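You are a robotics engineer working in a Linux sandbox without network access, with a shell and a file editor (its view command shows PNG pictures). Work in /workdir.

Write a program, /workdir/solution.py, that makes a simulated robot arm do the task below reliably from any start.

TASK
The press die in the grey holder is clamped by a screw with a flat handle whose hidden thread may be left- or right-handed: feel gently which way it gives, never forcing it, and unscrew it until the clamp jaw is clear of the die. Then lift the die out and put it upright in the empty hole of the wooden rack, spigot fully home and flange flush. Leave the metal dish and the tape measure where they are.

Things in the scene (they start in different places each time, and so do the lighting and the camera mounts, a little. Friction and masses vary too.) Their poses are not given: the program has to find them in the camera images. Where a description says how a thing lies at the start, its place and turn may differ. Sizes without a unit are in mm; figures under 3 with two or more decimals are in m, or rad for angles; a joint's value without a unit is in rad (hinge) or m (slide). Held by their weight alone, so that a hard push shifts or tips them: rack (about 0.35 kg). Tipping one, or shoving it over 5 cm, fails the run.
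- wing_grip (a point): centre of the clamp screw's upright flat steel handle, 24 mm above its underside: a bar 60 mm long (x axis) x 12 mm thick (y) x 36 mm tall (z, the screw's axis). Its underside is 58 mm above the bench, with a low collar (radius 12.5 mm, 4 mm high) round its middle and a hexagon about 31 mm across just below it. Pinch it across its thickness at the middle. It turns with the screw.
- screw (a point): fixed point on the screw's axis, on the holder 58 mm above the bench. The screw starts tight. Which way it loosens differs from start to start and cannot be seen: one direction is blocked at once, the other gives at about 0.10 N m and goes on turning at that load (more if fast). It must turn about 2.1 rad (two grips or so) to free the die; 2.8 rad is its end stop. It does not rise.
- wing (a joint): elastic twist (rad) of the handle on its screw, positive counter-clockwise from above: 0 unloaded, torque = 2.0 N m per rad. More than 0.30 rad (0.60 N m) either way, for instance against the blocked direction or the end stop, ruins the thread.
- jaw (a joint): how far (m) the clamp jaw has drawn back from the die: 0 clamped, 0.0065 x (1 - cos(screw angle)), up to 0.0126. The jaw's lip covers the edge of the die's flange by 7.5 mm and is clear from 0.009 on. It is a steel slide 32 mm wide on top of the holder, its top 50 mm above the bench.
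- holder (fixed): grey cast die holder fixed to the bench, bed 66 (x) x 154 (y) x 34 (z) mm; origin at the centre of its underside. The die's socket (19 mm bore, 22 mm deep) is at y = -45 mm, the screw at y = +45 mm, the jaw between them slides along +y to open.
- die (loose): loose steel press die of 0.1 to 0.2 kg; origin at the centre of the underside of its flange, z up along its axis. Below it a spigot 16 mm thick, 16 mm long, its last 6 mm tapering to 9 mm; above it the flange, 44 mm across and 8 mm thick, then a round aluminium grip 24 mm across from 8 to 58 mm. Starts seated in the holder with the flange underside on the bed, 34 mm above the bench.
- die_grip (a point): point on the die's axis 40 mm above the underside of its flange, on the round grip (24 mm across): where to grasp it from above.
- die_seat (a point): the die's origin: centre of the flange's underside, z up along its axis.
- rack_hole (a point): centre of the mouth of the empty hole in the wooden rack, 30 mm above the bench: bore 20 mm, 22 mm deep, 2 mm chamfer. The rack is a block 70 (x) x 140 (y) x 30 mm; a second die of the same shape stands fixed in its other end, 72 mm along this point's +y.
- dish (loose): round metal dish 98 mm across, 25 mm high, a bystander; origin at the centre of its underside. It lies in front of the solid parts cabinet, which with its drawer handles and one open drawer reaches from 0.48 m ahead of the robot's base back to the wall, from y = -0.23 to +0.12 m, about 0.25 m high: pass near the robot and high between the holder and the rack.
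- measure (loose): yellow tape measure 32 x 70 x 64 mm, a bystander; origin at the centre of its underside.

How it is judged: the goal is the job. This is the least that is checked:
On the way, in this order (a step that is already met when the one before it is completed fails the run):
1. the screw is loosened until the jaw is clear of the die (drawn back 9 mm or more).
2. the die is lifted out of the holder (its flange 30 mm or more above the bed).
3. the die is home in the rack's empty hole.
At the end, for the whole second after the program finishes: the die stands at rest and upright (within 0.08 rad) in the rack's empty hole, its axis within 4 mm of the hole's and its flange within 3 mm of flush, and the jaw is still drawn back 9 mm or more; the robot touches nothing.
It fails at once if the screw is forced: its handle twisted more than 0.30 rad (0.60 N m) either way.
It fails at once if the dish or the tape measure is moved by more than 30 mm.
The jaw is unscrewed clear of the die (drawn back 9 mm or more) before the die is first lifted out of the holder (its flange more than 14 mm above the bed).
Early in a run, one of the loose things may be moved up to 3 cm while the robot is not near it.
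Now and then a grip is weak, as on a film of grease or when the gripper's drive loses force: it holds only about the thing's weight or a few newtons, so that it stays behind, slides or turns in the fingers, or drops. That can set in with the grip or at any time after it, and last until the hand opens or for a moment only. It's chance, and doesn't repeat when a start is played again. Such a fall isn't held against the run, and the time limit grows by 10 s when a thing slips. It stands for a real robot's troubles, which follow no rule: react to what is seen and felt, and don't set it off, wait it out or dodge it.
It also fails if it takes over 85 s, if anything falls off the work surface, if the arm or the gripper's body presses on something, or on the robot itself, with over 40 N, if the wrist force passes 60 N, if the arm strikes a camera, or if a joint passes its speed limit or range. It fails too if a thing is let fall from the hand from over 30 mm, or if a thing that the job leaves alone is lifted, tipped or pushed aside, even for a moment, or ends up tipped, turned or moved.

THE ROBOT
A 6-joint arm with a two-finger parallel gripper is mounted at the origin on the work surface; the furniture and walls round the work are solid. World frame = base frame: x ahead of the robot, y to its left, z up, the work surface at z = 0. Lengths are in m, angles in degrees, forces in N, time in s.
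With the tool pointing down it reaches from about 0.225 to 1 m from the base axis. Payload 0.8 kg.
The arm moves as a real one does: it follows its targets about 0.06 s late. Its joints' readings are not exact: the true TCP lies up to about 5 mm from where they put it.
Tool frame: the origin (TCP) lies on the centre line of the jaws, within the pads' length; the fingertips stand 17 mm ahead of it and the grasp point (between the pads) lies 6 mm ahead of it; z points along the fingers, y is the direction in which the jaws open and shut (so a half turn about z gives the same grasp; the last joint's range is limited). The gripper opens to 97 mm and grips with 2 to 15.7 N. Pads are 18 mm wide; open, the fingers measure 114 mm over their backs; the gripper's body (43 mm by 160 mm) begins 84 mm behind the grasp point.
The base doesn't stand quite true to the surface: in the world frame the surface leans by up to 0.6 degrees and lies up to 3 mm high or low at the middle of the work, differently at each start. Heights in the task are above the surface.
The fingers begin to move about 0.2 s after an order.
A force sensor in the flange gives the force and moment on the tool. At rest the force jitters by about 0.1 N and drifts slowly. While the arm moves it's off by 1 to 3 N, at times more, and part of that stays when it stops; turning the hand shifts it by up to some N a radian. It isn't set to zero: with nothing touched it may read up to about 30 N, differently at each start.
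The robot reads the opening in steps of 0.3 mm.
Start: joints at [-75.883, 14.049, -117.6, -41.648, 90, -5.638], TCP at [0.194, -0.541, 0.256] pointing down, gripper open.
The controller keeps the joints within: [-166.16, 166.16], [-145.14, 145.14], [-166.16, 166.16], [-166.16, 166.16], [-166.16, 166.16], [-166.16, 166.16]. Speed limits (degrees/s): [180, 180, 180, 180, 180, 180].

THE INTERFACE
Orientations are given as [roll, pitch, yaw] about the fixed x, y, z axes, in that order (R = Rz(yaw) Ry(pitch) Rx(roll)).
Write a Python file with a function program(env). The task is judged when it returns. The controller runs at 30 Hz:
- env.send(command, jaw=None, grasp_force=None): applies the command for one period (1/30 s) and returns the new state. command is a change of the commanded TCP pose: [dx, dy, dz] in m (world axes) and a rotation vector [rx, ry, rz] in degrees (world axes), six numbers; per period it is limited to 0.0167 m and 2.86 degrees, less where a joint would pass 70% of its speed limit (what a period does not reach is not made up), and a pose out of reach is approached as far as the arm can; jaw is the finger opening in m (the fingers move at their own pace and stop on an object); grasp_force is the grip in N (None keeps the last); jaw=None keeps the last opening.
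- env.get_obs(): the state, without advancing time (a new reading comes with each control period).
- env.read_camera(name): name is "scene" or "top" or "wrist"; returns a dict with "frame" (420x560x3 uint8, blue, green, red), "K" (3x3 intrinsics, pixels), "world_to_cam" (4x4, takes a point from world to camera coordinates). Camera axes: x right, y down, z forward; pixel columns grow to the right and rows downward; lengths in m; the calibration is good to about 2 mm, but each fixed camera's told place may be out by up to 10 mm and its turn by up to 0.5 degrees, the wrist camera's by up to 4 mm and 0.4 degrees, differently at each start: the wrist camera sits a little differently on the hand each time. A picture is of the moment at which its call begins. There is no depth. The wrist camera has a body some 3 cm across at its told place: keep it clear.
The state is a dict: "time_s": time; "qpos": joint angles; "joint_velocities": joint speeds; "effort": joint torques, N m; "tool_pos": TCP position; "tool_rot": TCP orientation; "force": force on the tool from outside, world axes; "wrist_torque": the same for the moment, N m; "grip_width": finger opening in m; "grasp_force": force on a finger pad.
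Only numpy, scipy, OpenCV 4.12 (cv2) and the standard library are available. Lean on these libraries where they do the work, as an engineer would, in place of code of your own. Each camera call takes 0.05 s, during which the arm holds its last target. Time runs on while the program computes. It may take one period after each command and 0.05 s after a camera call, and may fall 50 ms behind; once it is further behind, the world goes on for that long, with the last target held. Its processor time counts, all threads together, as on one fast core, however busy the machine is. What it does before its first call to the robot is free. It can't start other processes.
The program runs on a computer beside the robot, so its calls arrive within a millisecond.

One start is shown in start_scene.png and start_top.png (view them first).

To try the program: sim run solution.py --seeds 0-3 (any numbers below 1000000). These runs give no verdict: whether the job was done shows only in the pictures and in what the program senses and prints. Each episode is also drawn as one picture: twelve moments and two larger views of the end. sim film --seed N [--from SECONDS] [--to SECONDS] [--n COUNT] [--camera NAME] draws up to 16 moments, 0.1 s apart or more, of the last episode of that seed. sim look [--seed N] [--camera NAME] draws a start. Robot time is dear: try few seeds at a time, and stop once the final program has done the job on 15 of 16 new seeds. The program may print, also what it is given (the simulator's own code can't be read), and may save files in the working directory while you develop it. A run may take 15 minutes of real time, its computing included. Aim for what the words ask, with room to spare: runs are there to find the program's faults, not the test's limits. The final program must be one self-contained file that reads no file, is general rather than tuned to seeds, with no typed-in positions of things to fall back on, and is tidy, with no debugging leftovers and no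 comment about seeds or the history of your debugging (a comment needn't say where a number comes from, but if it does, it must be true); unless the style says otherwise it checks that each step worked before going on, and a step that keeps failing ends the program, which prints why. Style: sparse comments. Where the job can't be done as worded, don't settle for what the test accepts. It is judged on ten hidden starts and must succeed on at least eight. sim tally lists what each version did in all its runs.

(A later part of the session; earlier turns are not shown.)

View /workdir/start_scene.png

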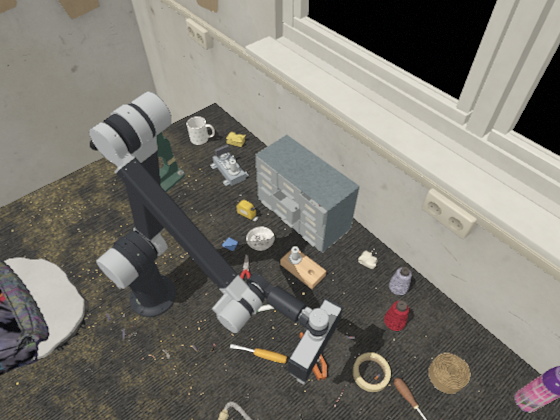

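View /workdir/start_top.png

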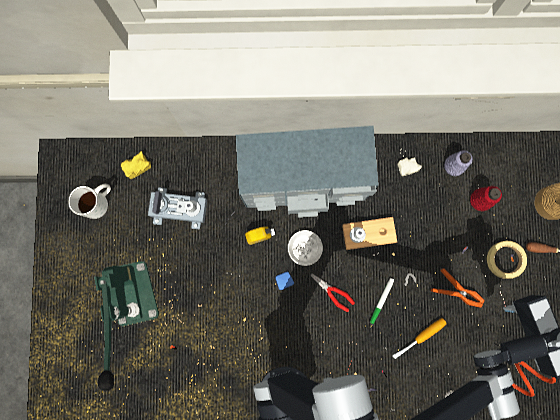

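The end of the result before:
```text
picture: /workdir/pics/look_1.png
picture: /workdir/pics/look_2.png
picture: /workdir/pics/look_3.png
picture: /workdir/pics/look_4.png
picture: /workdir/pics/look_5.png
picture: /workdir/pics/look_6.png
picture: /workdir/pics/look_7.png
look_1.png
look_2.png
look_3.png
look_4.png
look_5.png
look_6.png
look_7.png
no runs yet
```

```bash
cd /workdir; python3 -c "
import cv2,numpy as np
I=[cv2.imread(f'pics/look_{i}.png') for i in range(1,7)]
print(I[0].shape)
cv2.imwrite('m.png',np.vstack([np.hstack(I[:3]),np.hstack(I[3:])]))"
```

View /workdir/m.png

View /workdir/pics/look_7.png

```text
(420, 560, 3)
```

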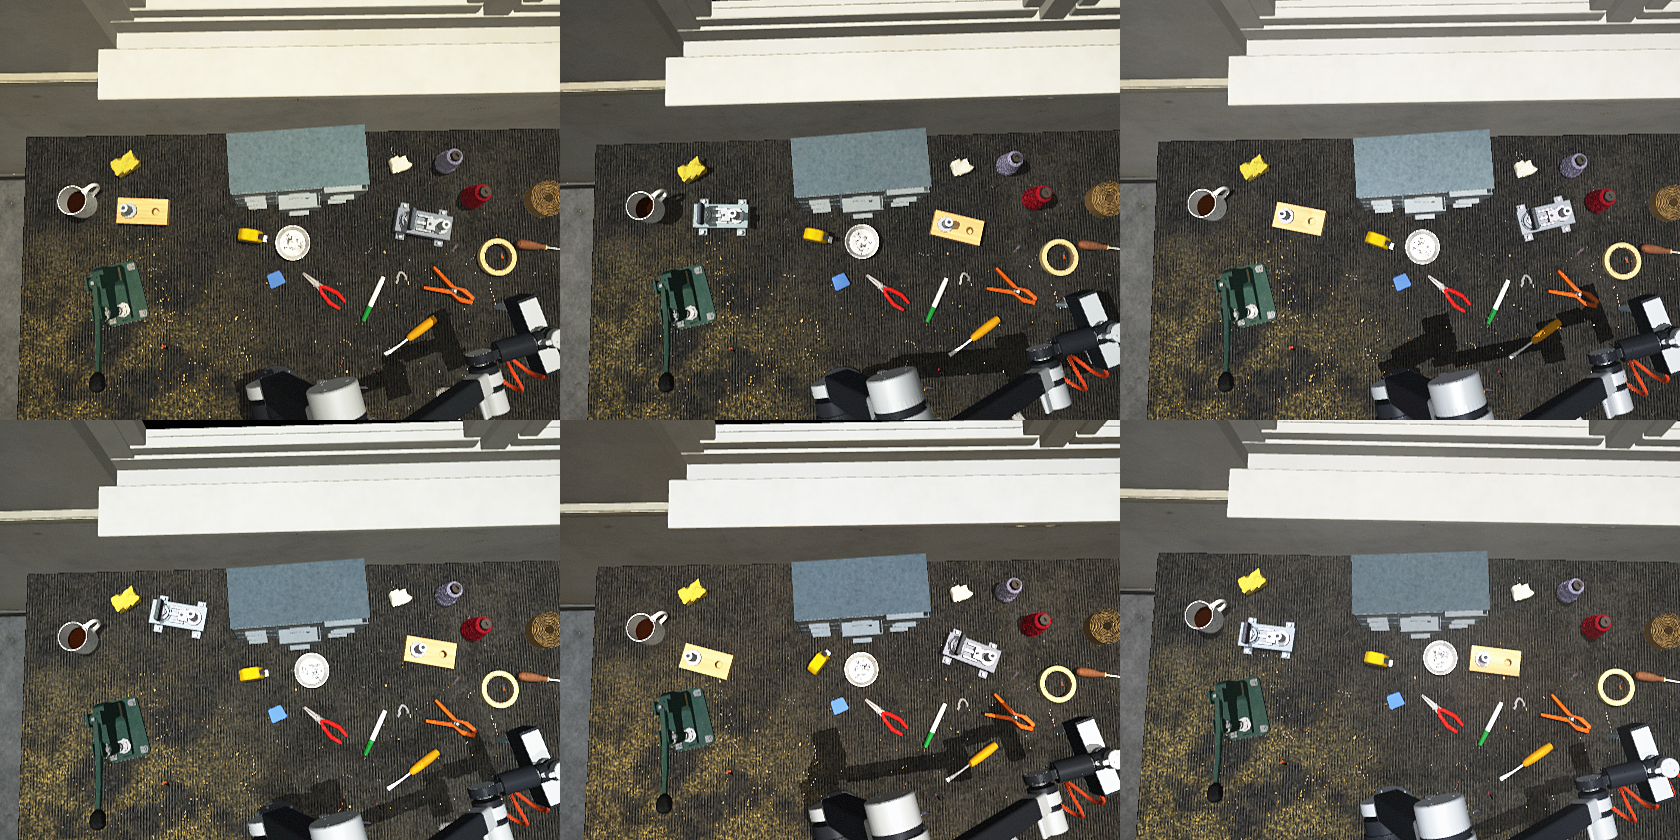

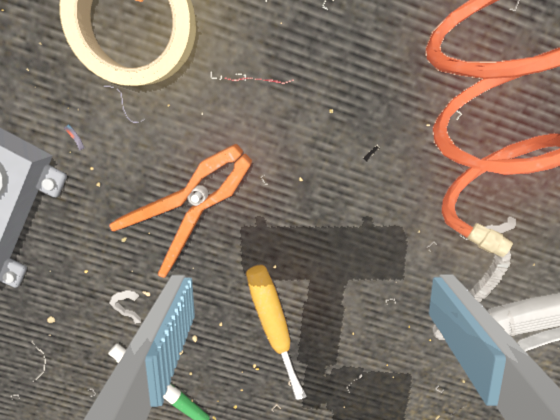

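```bash
cd /workdir; mkdir -p d; cat > p0.py <<'E'
import numpy as np, cv2, pickle, time
np.set_printoptions(precision=4,suppress=True)
def program(env):
    o=env.get_obs(); print(o)
    D={}
    for n in ['top','scene','wrist']:
        c=env.read_camera(n); D[n]=c
        print(n,c['K'],np.linalg.inv(c['world_to_cam']),sep='\n')
    D['o']=o
    pickle.dump(D,open('d/p0_%d.pk'%int(time.time()*1000),'wb'))
E
sim run p0.py --seeds 1-2; ls d pics
```

```text
seed 1: ran (1.45 s)
  peaks (forces smoothed over 0.04 s; joint_speed as a share of its limit): {'wrist_N': 0.01, 'joint_speed': 0.0}
  printed:
    {'time_s': 0.0, 'qpos': array([ -75.8828,   14.0835, -117.6417,  -41.6064,   90.0002,   -5.6374]), 'joint_velocities': array([-0.0319,  0.0294, -0.1147,  0.0476,  0.126 ,  0.0742]), 'effort': array([  0.1391, -18.4292,   8.0027,  -1.5147,   0.0282,   0.0259]), 'tool_pos': array([ 0.1942, -0.5407,  0.2547]), 'tool_rot': array([-179.9881,    0.1181,  -70.2453]), 'force': array([  2.5053, -15.8789,  -7.2147]), 'wrist_torque': array([ 0.0449, -0.0039,  0.0352]), 'grasp_force': 0.0, 'grip_width': 0.09653400000000001}
    top
    [[536.162    0.     283.4371]
     [  0.     536.162  219.0726]
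     [  0.       0.       1.    ]]
    [[-0.0191 -0.9951  0.0975  0.3224]
     [-0.9998  0.0188 -0.0036 -0.0071]
     [ 0.0017 -0.0975 -0.9952  1.5101]
     [ 0.      0.      0.      1.    ]]
    scene
    [[426.3494   0.     273.0571]
     [  0.     426.3494 207.2168]
     [  0.       0.       1.    ]]
    [[ 0.7895 -0.4823  0.3796 -0.0565]
     [-0.6137 -0.611   0.5001 -0.7511]
     [-0.0093 -0.6277 -0.7784  1.2387]
     [ 0.      0.      0.      1.    ]]
    wrist
    [[417.2039   0.     281.2395]
     [  0.     417.2039 210.2262]
     [  0.       0.       1.    ]]
    [[-0.9408 -0.3232 -0.1019  0.2349]
     [-0.3388  0.8969  0.2841 -0.6127]
     [-0.0004  0.3018 -0.9534  0.3903]
     [ 0.      0.      0.      1.    ]]
seed 2: ran (1.45 s)
  peaks (forces smoothed over 0.04 s; joint_speed as a share of its limit): {'wrist_N': 0.02, 'joint_speed': 0.0}
  printed:
    {'time_s': 0.0, 'qpos': array([ -75.8809,   14.0834, -117.6391,  -41.6055,   89.9998,   -5.6367]), 'joint_velocities': array([-0.0301, -0.0596,  0.0635,  0.0274,  0.0635, -0.0963]), 'effort': array([ -0.0435, -18.3529,  10.0742,  -1.5228,  -0.0066,  -0.02  ]), 'tool_pos': array([ 0.1942, -0.5407,  0.2547]), 'tool_rot': array([-179.9887,    0.1164,  -70.2442]), 'force': array([ -0.6467,  -6.0884, -24.0026]), 'wrist_torque': array([ 0.1335, -0.3614,  0.0892]), 'grasp_force': 0.0, 'grip_width': 0.09653400000000001}
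    top
    [[536.162    0.     283.4371]
     [  0.     536.162  219.0726]
     [  0.       0.       1.    ]]
    [[-0.0299 -0.9913  0.1282  0.297 ]
     [-0.9994  0.0315  0.0105 -0.028 ]
     [-0.0145 -0.1278 -0.9917  1.5412]
     [ 0.      0.      0.      1.    ]]
    scene
    [[426.3494   0.     273.0571]
     [  0.     426.3494 207.2168]
     [  0.       0.       1.    ]]
    [[ 0.7947 -0.4721  0.3817 -0.0927]
     [-0.607  -0.6151  0.5031 -0.777 ]
     [-0.0028 -0.6315 -0.7754  1.2328]
     [ 0.      0.      0.      1.    ]]
    wrist
    [[417.2039   0.     281.2395]
     [  0.     417.2039 210.2262]
     [  0.       0.       1.    ]]
    [[-0.9408 -0.3232 -0.1019  0.2349]
     [-0.3389  0.8969  0.2841 -0.6127]
     [-0.0004  0.3018 -0.9534  0.3903]
     [ 0.      0.      0.      1.    ]]
2 run
d:
p0_1799216793983.pk
p0_1799216794420.pk

pics:
look_1.png
look_2.png
look_3.png
look_4.png
look_5.png
look_6.png
look_7.png
```

```bash
cd /workdir; cat > t0.py <<'E'
import numpy as np, cv2, pickle,glob
def rectify(c,z,x0=0.2,x1=0.75,y0=-0.7,y1=0.7,res=0.001):
    P=c['K']@c['world_to_cam'][:3]
    A=np.array([[0,-res,x1],[-res,0,y1],[0,0,z],[0,0,1]])
    return cv2.warpPerspective(c['frame'],P@A,(int((y1-y0)/res),int((x1-x0)/res)),flags=cv2.INTER_CUBIC|cv2.WARP_INVERSE_MAP)
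o=[]
for f in sorted(glob.glob('d/p0*')):
    D=pickle.load(open(f,'rb'))
    im=rectify(D['top'],0.03)
    for y in range(0,1400,100): cv2.line(im,(y,0),(y,550),(0,255,0),1); cv2.putText(im,'%.1f'%(0.7-y/1000),(y+2,540),0,.4,(0,255,255))
    for x in range(50,550,100): cv2.line(im,(0,x),(1400,x),(0,255,0),1); cv2.putText(im,'%.1f'%(0.75-x/1000),(2,x-2),0,.4,(0,255,255))
    o.append(im)
cv2.imwrite('m.png',np.vstack(o))
E
python3 t0.py
```

View /workdir/m.png

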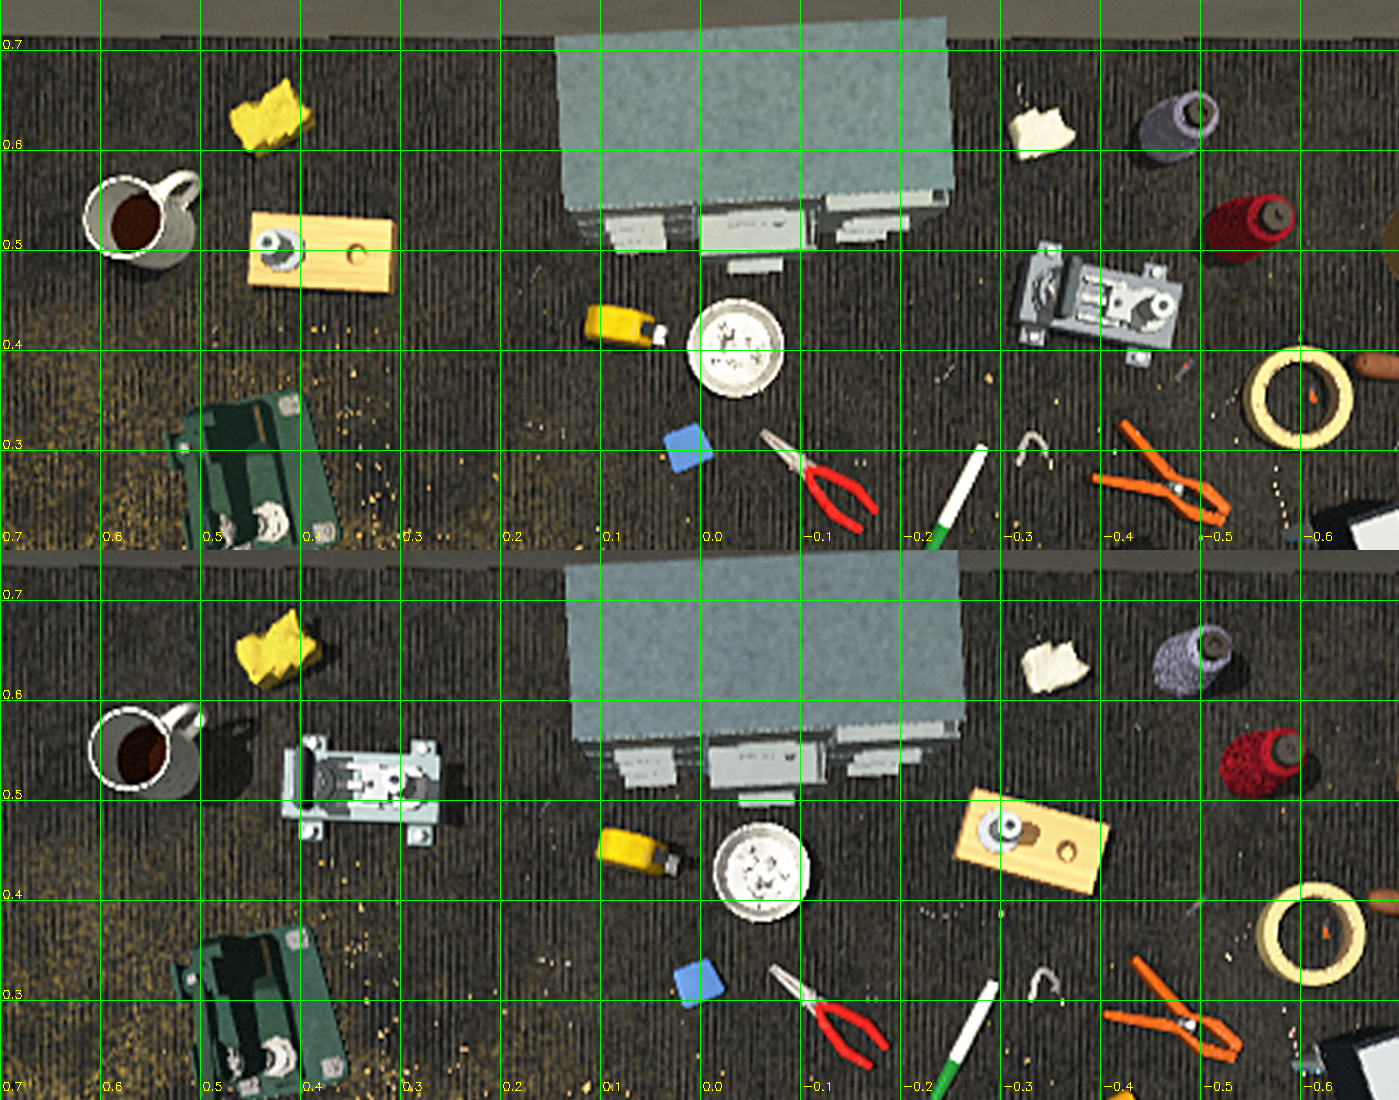

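```bash
cd /workdir; cat > base.py <<'E'
import numpy as np, cv2, pickle, time
from scipy.spatial.transform import Rotation as Rot
np.set_printoptions(precision=4,suppress=True,linewidth=200)
DT=1/30
def down(yaw): return Rot.from_euler('xyz',[np.pi,0,yaw])
def rectify(c,z,x0=0.2,x1=0.75,y0=-0.7,y1=0.7,res=0.001):
    P=c['K']@c['world_to_cam'][:3]
    A=np.array([[0,-res,x1],[-res,0,y1],[0,0,z],[0,0,1]])
    return cv2.warpPerspective(c['frame'],P@A,(int((y1-y0)/res),int((x1-x0)/res)),flags=cv2.INTER_LINEAR|cv2.WARP_INVERSE_MAP)
def coarse(c):
    res=0.003
    im=rectify(c,0.032,res=res)
    h,s,v=cv2.split(cv2.cvtColor(im,cv2.COLOR_BGR2HSV))
    wood=(h>8)&(h<30)&(s>55)&(s<190)&(v>90)
    grey=(s<55)&(v>90)
    out=[]
    for m,(w,l) in ((grey,(.066,.154)),(wood,(.07,.14))):
        best=(-9,)
        for a in range(-88,90,4):
            def box(g):
                k=np.zeros((81,81),np.float32)
                cv2.fillConvexPoly(k,np.int32(cv2.boxPoints(((40,40),((l+g)/res,(w+g)/res),-a))*16),1,shift=4); return k
            i=box(0); r=box(.06)-box(.012)
            sc=cv2.filter2D(m.astype(np.float32),-1,i/i.sum()-r/r.sum())
            _,mx,_,(u,vv)=cv2.minMaxLoc(sc)
            if mx>best[0]: best=(mx,0.75-vv*res,0.7-u*res,np.radians(a))
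        out.append(best)
    return out
class Arm:
    def __init__(s,env):
        s.env=env; s.o=env.get_obs(); s.p=s.o['tool_pos'].copy(); s.r=s.rot(); s.log=[]
    def rot(s): return Rot.from_euler('xyz',s.o['tool_rot'],degrees=True)
    def step(s,p=None,r=None,**k):
        p=s.p if p is None else np.array(p,float); r=s.r if r is None else r
        s.o=s.env.send(np.r_[p-s.p,(r*s.r.inv()).as_rotvec(degrees=True)],**k); s.p=p; s.r=r; s.log.append(s.o)
    def wait(s,t,**k):
        for _ in range(round(t/DT)): s.step(**k)
    def move(s,p,r=None,v=.25,w=50,**k):
        r=s.r if r is None else r; p0,r0=s.p,s.r; p=np.array(p,float); d=(r*r0.inv()).as_rotvec()
        T=max(1.5*np.linalg.norm(p-p0)/v,1.5*np.degrees(np.linalg.norm(d))/w,.3); n=int(np.ceil(T/DT))
        for i in range(1,n+1):
            u=i/n; u=u*u*(3-2*u); s.step(p0+u*(p-p0),Rot.from_rotvec(u*d)*r0,**k)
E
cat > t1.py <<'E'
from base import *
import glob
for f in sorted(glob.glob('d/p0*')):
    D=pickle.load(open(f,'rb')); t=time.process_time(); print(coarse(D['top']),time.process_time()-t)
c=dict(D['top'])
for i in range(1,7):
    c['frame']=cv2.imread(f'pics/look_{i}.png'); print(np.array(coarse(c)).ravel())
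E
python3 t1.py
cat base.py > p1.py; cat >> p1.py <<'E'
def program(env):
    a=Arm(env); top=env.read_camera('top'); H,R=coarse(top); print(H,R); V=[]
    def shot(n):
        a.wait(.4); c=env.read_camera('wrist'); V.append((n,c,a.o)); print(n,a.o['time_s'],a.o['qpos'],a.o['tool_pos']-a.p,a.o['force'],a.o['wrist_torque'])
    shot('start')
    for n,X in sorted([('H',H),('R',R)],key=lambda e:e[1][2]):
        x,y,yaw=X[1:]
        a.move([.35,np.sign(y)*.28,.26],down(0))
        a.move([x-.03,y,.2],down(yaw)); shot(n+'hi')
        a.move([x-.01,y,.135],down(yaw)); shot(n+'lo')
        a.move([x,y,.2],down(yaw+np.sign(y)*np.pi/2*.999)); shot(n+'side')
        a.move([.35,np.sign(y)*.28,.26],down(0))
    for j in (.06,.024,.012,0):
        a.wait(.8,jaw=j); shot('j%.3f'%j)
    pickle.dump((top,H,R,V,a.log),open('d/p1_%d.pk'%int(time.time()*1000),'wb'))
E
```

```text
[(0.7956250309944153, 0.75, 0.6729999999999999, np.float64(0.0)), (0.8434953689575195, 0.498, 0.37899999999999995, np.float64(-0.06981317007977318))] 0.931997366
[(0.7343416213989258, 0.513, 0.33999999999999997, np.float64(-0.06981317007977318)), (0.8521367311477661, 0.459, -0.3320000000000001, np.float64(-0.2792526803190927))] 0.9498490749999999
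[ 0.7605  0.468  -0.407  -0.2094  0.8366  0.528   0.388  -0.0698]
[ 0.7343  0.513   0.34   -0.0698  0.8521  0.459  -0.332  -0.2793]
[ 0.8162  0.486  -0.413   0.2094  0.8175  0.504   0.286  -0.2094]
[ 0.7809  0.573   0.289  -0.1396  0.7335  0.444  -0.422  -0.2094]
[ 0.765   0.444  -0.374  -0.4189  0.6411  0.441   0.379  -0.2793]
[ 0.7549  0.513   0.379  -0.1396  0.5704  0.423  -0.266  -0.1396]
```

```bash
cd /workdir; sed -i 's|sc=cv2.filter2D(m.astype(np.float32),-1,i/i.sum()-r/r.sum())|sc=cv2.filter2D(m.astype(np.float32),-1,i/i.sum()-r/r.sum(),borderType=cv2.BORDER_CONSTANT); sc[:30]=0|; s/range(-88,90,4)/range(-48,50,4)/' base.py p1.py; python3 t1.py | head -3; sim run p1.py --seeds 1-2; ls pics
```

```text
[(0.746857225894928, 0.45, -0.401, np.float64(-0.20943951023931956)), (0.8434953689575195, 0.498, 0.37899999999999995, np.float64(-0.06981317007977318))] 0.733526498
[(0.7343416213989258, 0.513, 0.33999999999999997, np.float64(-0.06981317007977318)), (0.8521367311477661, 0.459, -0.3320000000000001, np.float64(-0.2792526803190927))] 0.6732095899999999
[ 0.7605  0.468  -0.407  -0.2094  0.8366  0.528   0.388  -0.0698]
seed 1: ran (28.99 s, 0.12 s of it while the program computed)
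  peaks (forces smoothed over 0.04 s; joint_speed as a share of its limit): {'wrist_N': 1.19, 'joint_speed': 0.28}
  printed:
    (0.746857225894928, 0.45, -0.401, np.float64(-0.20943951023931956)) (0.8434953689575195, 0.498, 0.37899999999999995, np.float64(-0.06981317007977318))
    start 0.575 [ -75.8828   14.0832 -117.6417  -41.6049   89.9998   -5.6368] [-0.  0. -0.] [  2.5339 -15.9347  -7.0389] [ 0.0342 -0.0109  0.0322]
    Hhi 4.0917 [ -49.27     19.7605 -120.0126  -49.8887   90.0643  -37.3152] [0.     0.0001 0.0011] [  4.403  -10.4428  -7.6485] [ 0.003   0.0978 -0.1102]
    Hlo 4.975 [ -47.8903   28.3516 -120.2457  -58.5794   90.0652  -35.8316] [ 0.     -0.0013 -0.001 ] [  4.4625 -11.994   -6.8347] [-0.0019  0.076  -0.1422]
    Hside 8.125 [ -47.0676   21.7576 -116.7791  -48.5827   89.9088   54.8473] [ 0.     -0.0003  0.0007] [  0.4066 -16.6029  -7.17  ] [ 0.0178 -0.0605  0.1377]
    Rhi 16.0083 [  33.603    21.8089 -116.8796  -48.6829   89.9133   37.6071] [ 0.0004 -0.0003 -0.0003] [  3.8175 -10.8749  -7.1805] [-0.0091  0.0881 -0.1472]
    Rlo 16.8917 [  32.6358   29.7149 -116.877   -56.8547   89.9138   36.6015] [0.0011 0.0009 0.0017] [  4.6686 -10.1769  -6.8164] [ 0.0078  0.0774 -0.1339]
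    Rside 20.0417 [  32.0241   23.722  -113.4959  -47.2675   90.077   -53.8925] [-0.     -0.0006  0.0005] [-1.9654 -7.2968 -7.4983] [-0.1587  0.057  -0.0212]
    j0.060 23.8917 [  31.3921   -0.0554 -133.4933  -43.5837   89.9292   31.3865] [ 0.0001 -0.0005  0.0011] [ 4.8735 -9.7634 -6.7033] [-0.0122  0.0899 -0.1374]
    j0.024 25.1417 [  31.3928   -0.0568 -133.4954  -43.5543   89.9285   31.4112] [ 0.     -0.0005  0.0011] [ 4.746  -9.7464 -6.7115] [-0.0168  0.089  -0.1335]
    j0.012 26.3917 [  31.3915   -0.0575 -133.4945  -43.5537   89.9294   31.4107] [ 0.     -0.0005  0.0011] [ 4.6959 -9.7055 -6.779 ] [-0.0011  0.0852 -0.1344]
    j0.000 27.6417 [  31.3925   -0.0568 -133.4947  -43.5538   89.9292   31.4088] [ 0.     -0.0005  0.0011] [ 4.8019 -9.6603 -6.9637] [-0.0095  0.0884 -0.1322]
seed 2: ran (28.87 s, 0.13 s of it while the program computed)
  peaks (forces smoothed over 0.04 s; joint_speed as a share of its limit): {'wrist_N': 1.21, 'joint_speed': 0.28}
  printed:
    (0.7343416213989258, 0.513, 0.33999999999999997, np.float64(-0.06981317007977318)) (0.8521367311477661, 0.459, -0.3320000000000001, np.float64(-0.2792526803190927))
    start 0.5833 [ -75.8824   14.0835 -117.6398  -41.6063   90.0015   -5.6382] [-0. -0. -0.] [ -0.5836  -6.0323 -23.9709] [ 0.1367 -0.3635  0.0862]
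    Rhi 3.8667 [ -43.7626   16.3028 -125.4127  -51.8827   90.0624  -27.7779] [-0.0004  0.      0.0017] [ -0.9297  -4.4696 -23.5249] [ 0.3717 -0.151   0.0072]
    Rlo 4.75 [ -42.3126   25.7622 -125.6561  -61.3889   90.062   -26.3273] [ 0.0005 -0.0006 -0.001 ] [ -0.2226  -4.7421 -23.7607] [ 0.3784 -0.1392  0.0351]
    Rside 7.9 [ -41.5914   18.5858 -121.9649  -50.5787   89.8948   64.3287] [-0.0001 -0.0003  0.0007] [ -2.0415  -7.0233 -24.6576] [-0.0878 -0.3608  0.1051]
    Hhi 15.8833 [  29.66     20.8126 -118.5514  -49.3598   89.9171   33.6414] [ 0.0003 -0.0001 -0.0004] [ -1.1172  -3.7938 -23.9771] [ 0.3863 -0.0728 -0.0001]
    Hlo 16.7667 [  28.6671   28.9329 -118.545   -57.6979   89.9181   32.733 ] [ 0.0013 -0.0002  0.0015] [ -0.6228  -4.234  -23.6851] [ 0.3848 -0.0774  0.0107]
    Hside 19.9167 [  28.199    22.8245 -115.0196  -47.8895   90.0825  -57.7186] [-0.0001 -0.0006  0.0005] [ -3.7276  -4.0422 -24.5021] [ 0.1098  0.3372 -0.0797]
    j0.060 23.7667 [  31.4021   -0.0567 -133.4978  -43.5826   89.9309   31.4127] [ 0.0001 -0.0004  0.0011] [ -0.8656  -4.1996 -23.3614] [ 0.3898 -0.0459 -0.0069]
    j0.024 25.0167 [  31.4044   -0.0574 -133.4981  -43.5822   89.9286   31.4132] [ 0.     -0.0004  0.0011] [ -0.7629  -4.2804 -23.3041] [ 0.3933 -0.0466 -0.0043]
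    j0.012 26.2667 [  31.4035   -0.0564 -133.497   -43.5823   89.9306   31.4131] [ 0.0001 -0.0004  0.0011] [ -0.7373  -4.294  -23.4919] [ 0.3931 -0.0396  0.0058]
    j0.000 27.5167 [  31.4036   -0.0566 -133.4966  -43.5823   89.9317   31.4131] [ 0.0001 -0.0004  0.0011] [ -0.7167  -4.4444 -23.5155] [ 0.4018 -0.0375 -0.0105]
seed 1 drawn, picture: /workdir/pics/film_4_1.png
seed 2 drawn, picture: /workdir/pics/film_4_2.png
2 run
film_4_1.png
film_4_2.png
look_1.png
look_2.png
look_3.png
look_4.png
look_5.png
look_6.png
look_7.png
```

```bash
cd /workdir; cat > t2.py <<'E'
from base import *
import glob
for k,f in enumerate(sorted(glob.glob('d/p1*'))):
    top,H,R,V,log=pickle.load(open(f,'rb'))
    d={n:c['frame'] for n,c,o in V}
    cv2.imwrite(f'm{k}.png',np.vstack([np.hstack([d[a+b] for b in('hi','lo','side')]) for a in 'HR']+[np.hstack([d[x] for x in ('j0.060','j0.024','j0.000')])]))
    for n,c,o in V[:4]:
        T=np.eye(4);T[:3,:3]=Rot.from_euler('xyz',o['tool_rot'],degrees=True).as_matrix();T[:3,3]=o['tool_pos']
        print(np.linalg.inv(c['world_to_cam']@T)[:3].ravel())
E
python3 t2.py
```

View /workdir/m0.png

View /workdir/m1.png

View /workdir/pics/film_4_1.png

```text
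[ 0.0009 -0.954  -0.2998  0.0812  1.      0.0009  0.0001 -0.014   0.0002 -0.2998  0.954  -0.1357]
[ 0.0009 -0.954  -0.2998  0.0813  1.      0.0009  0.0001 -0.014   0.0002 -0.2998  0.954  -0.1357]
[ 0.0009 -0.954  -0.2998  0.0813  1.      0.0009  0.0001 -0.014   0.0002 -0.2998  0.954  -0.1357]
[ 0.0009 -0.954  -0.2998  0.0812  1.      0.0009  0.0001 -0.014   0.0002 -0.2998  0.954  -0.1357]
[ 0.0009 -0.954  -0.2998  0.0812  1.      0.0009  0.0001 -0.014   0.0002 -0.2998  0.954  -0.1357]
[ 0.0009 -0.954  -0.2998  0.0812  1.      0.0009  0.0001 -0.014   0.0002 -0.2998  0.954  -0.1357]
[ 0.0009 -0.954  -0.2998  0.0812  1.      0.0009  0.0001 -0.014   0.0002 -0.2998  0.954  -0.1357]
[ 0.0009 -0.954  -0.2998  0.0812  1.      0.0009  0.0001 -0.014   0.0002 -0.2998  0.954  -0.1357]
```

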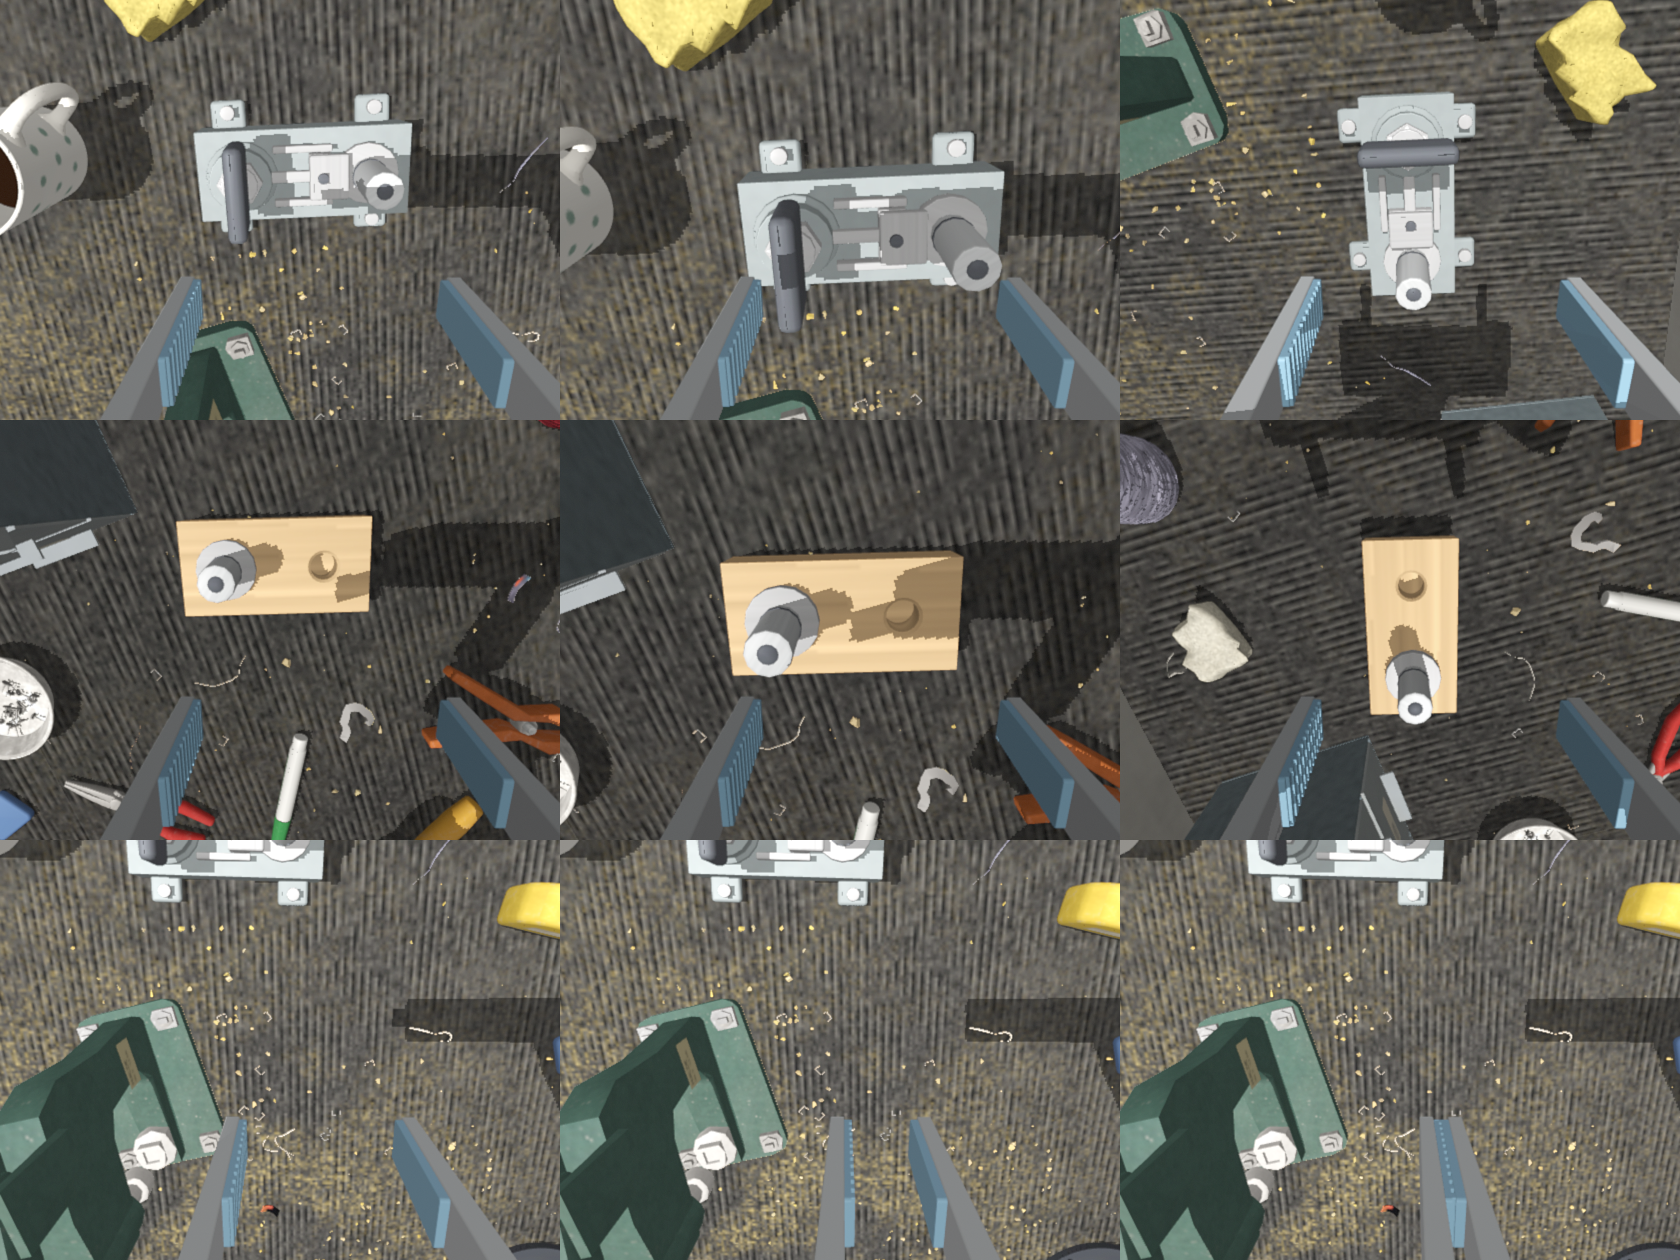

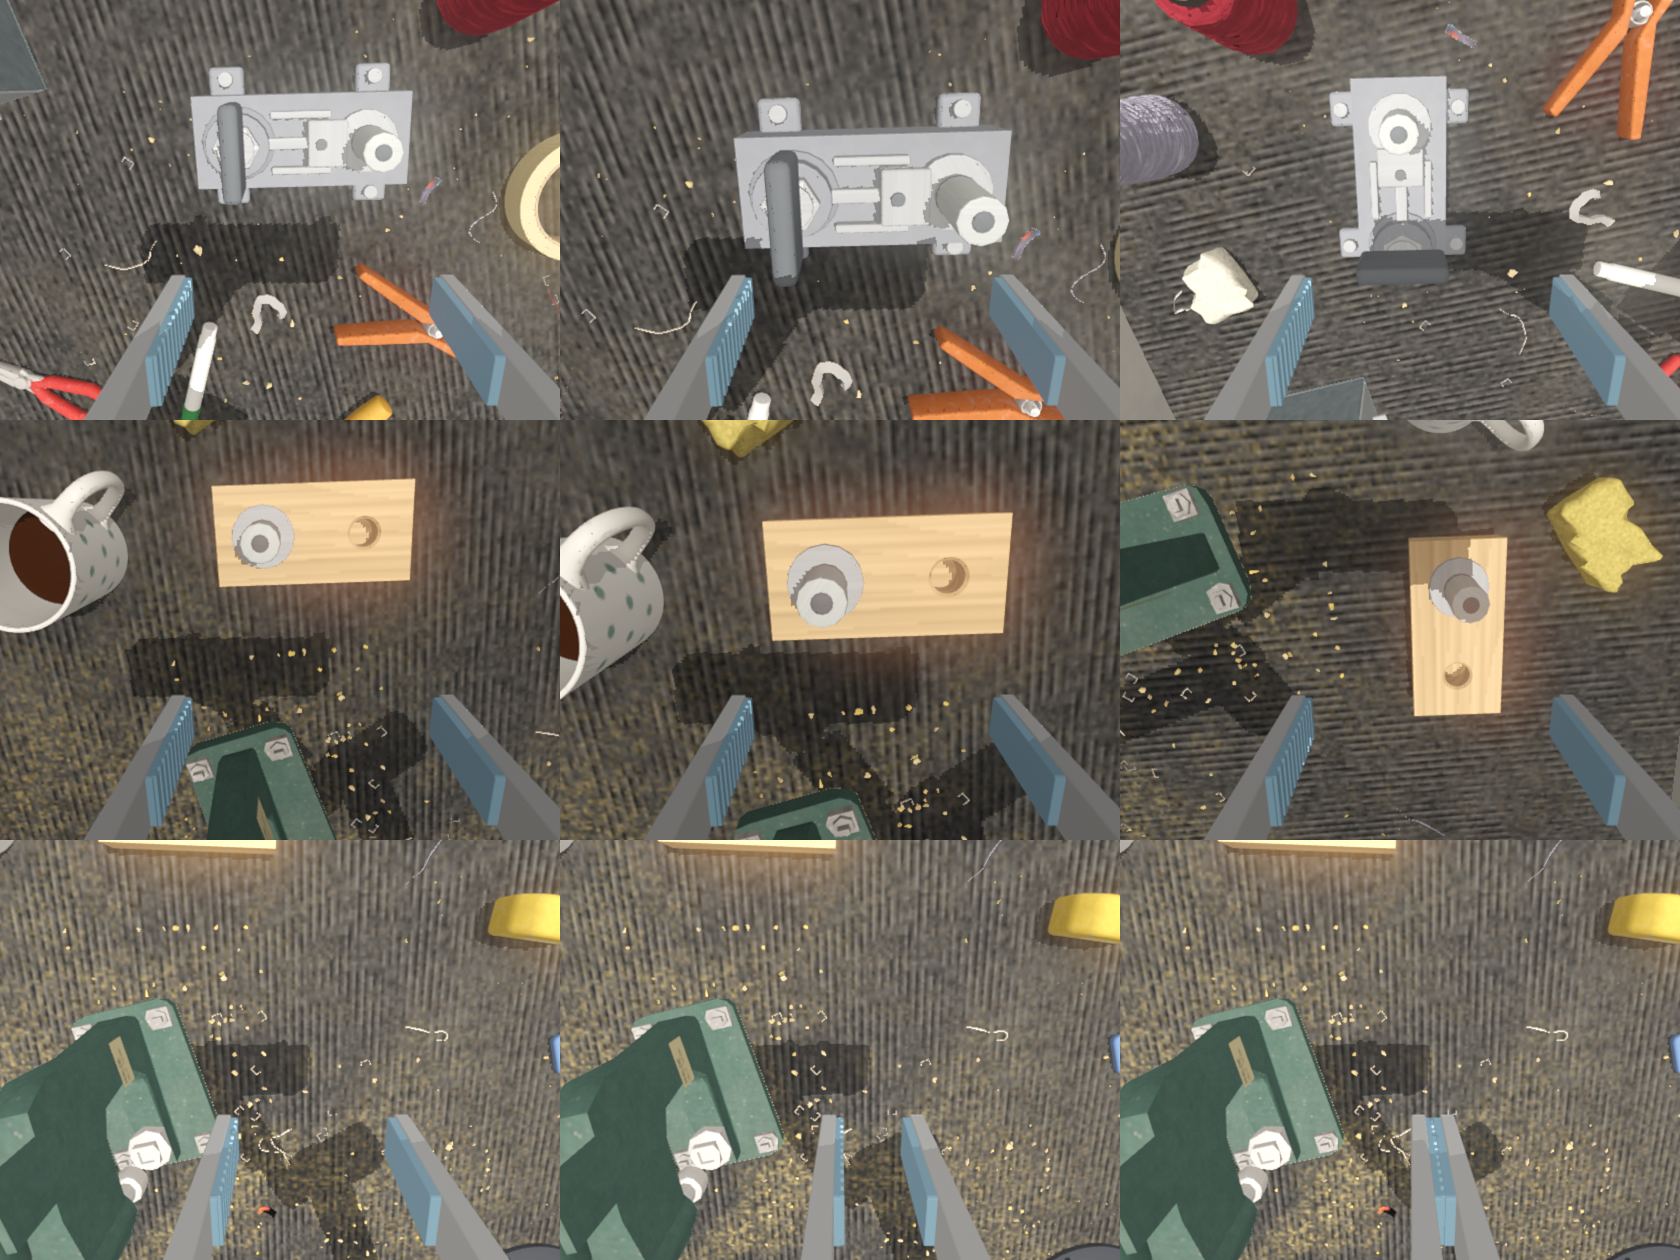

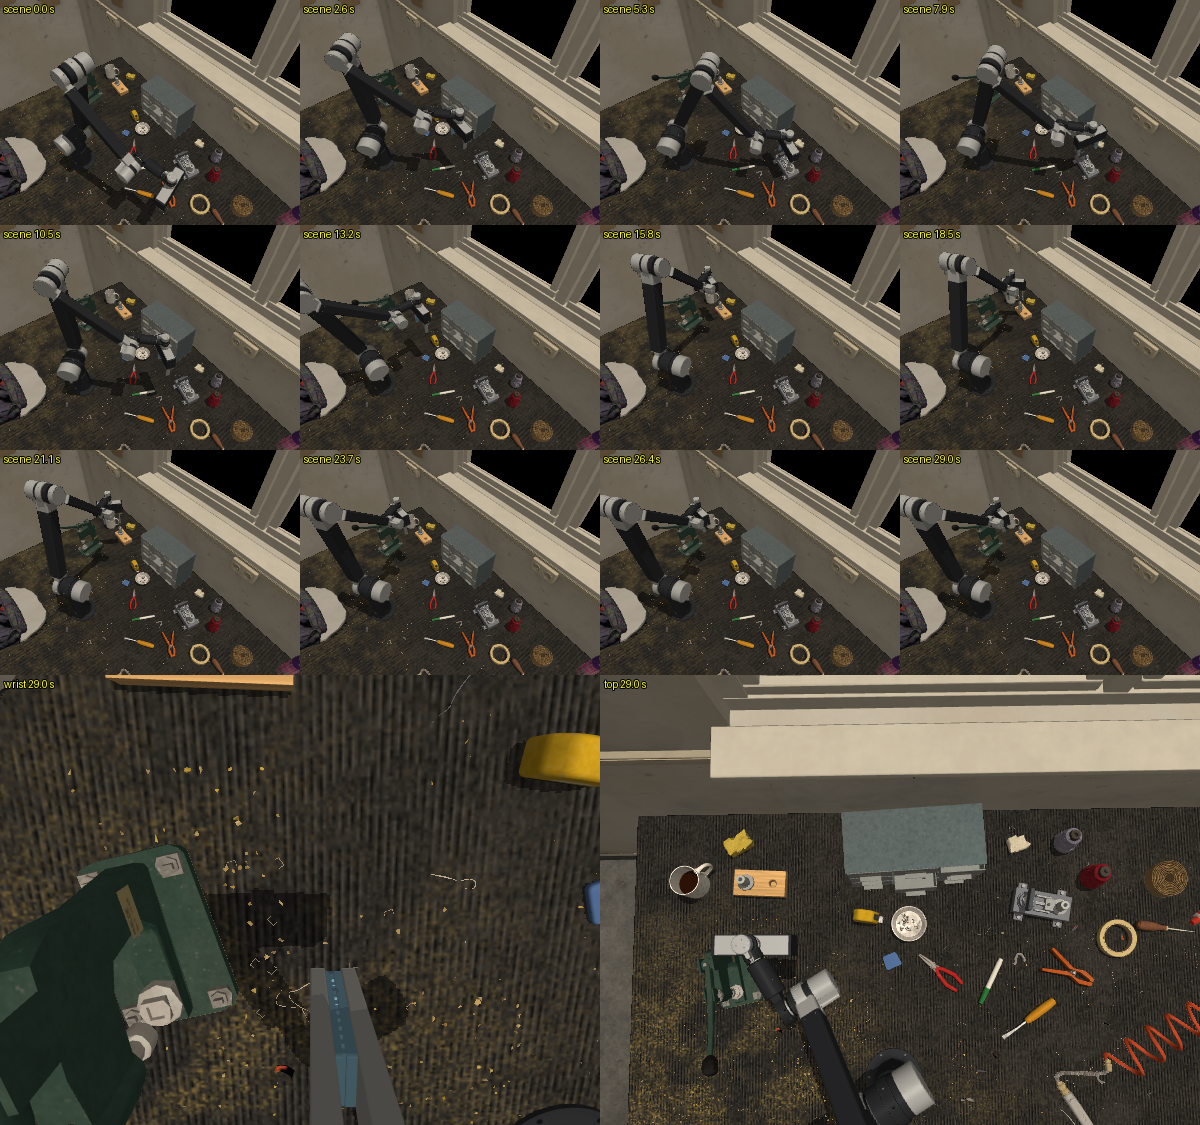

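```bash
cd /workdir; cat > t3.py <<'E'
from base import *
import glob
o_=[]
for k,f in enumerate(sorted(glob.glob('d/p1*'))):
    top,H,R,V,log=pickle.load(open(f,'rb'))
    d={n:c['frame'] for n,c,o in V}
    o_.append(np.hstack([cv2.resize(d['Hlo'][80:350,160:470],None,fx=2.7,fy=2.7,interpolation=cv2.INTER_CUBIC),cv2.resize(d['Hside'][60:330,200:380],None,fx=2.7,fy=2.7,interpolation=cv2.INTER_CUBIC)]))
cv2.imwrite('m.png',np.vstack(o_))
top,H,R,V,log=pickle.load(open(sorted(glob.glob('d/p1*'))[0],'rb'))
import matplotlib; matplotlib.use('Agg'); import matplotlib.pyplot as P
t=[o['time_s'] for o in log]
f,a=P.subplots(4,figsize=(14,10))
for i,k in enumerate(['force','wrist_torque','grip_width']): a[i].plot(t,[o[k] for o in log])
a[3].plot(t,[o['tool_rot'][2] for o in log]); P.savefig('m0.png')
E
python3 t3.py
```

View /workdir/m.png

View /workdir/m0.png

```text
Traceback (most recent call last):
  File "/workdir/t3.py", line 10, in <module>
    import matplotlib; matplotlib.use('Agg'); import matplotlib.pyplot as P
    ^^^^^^^^^^^^^^^^^
ModuleNotFoundError: No module named 'matplotlib'
```

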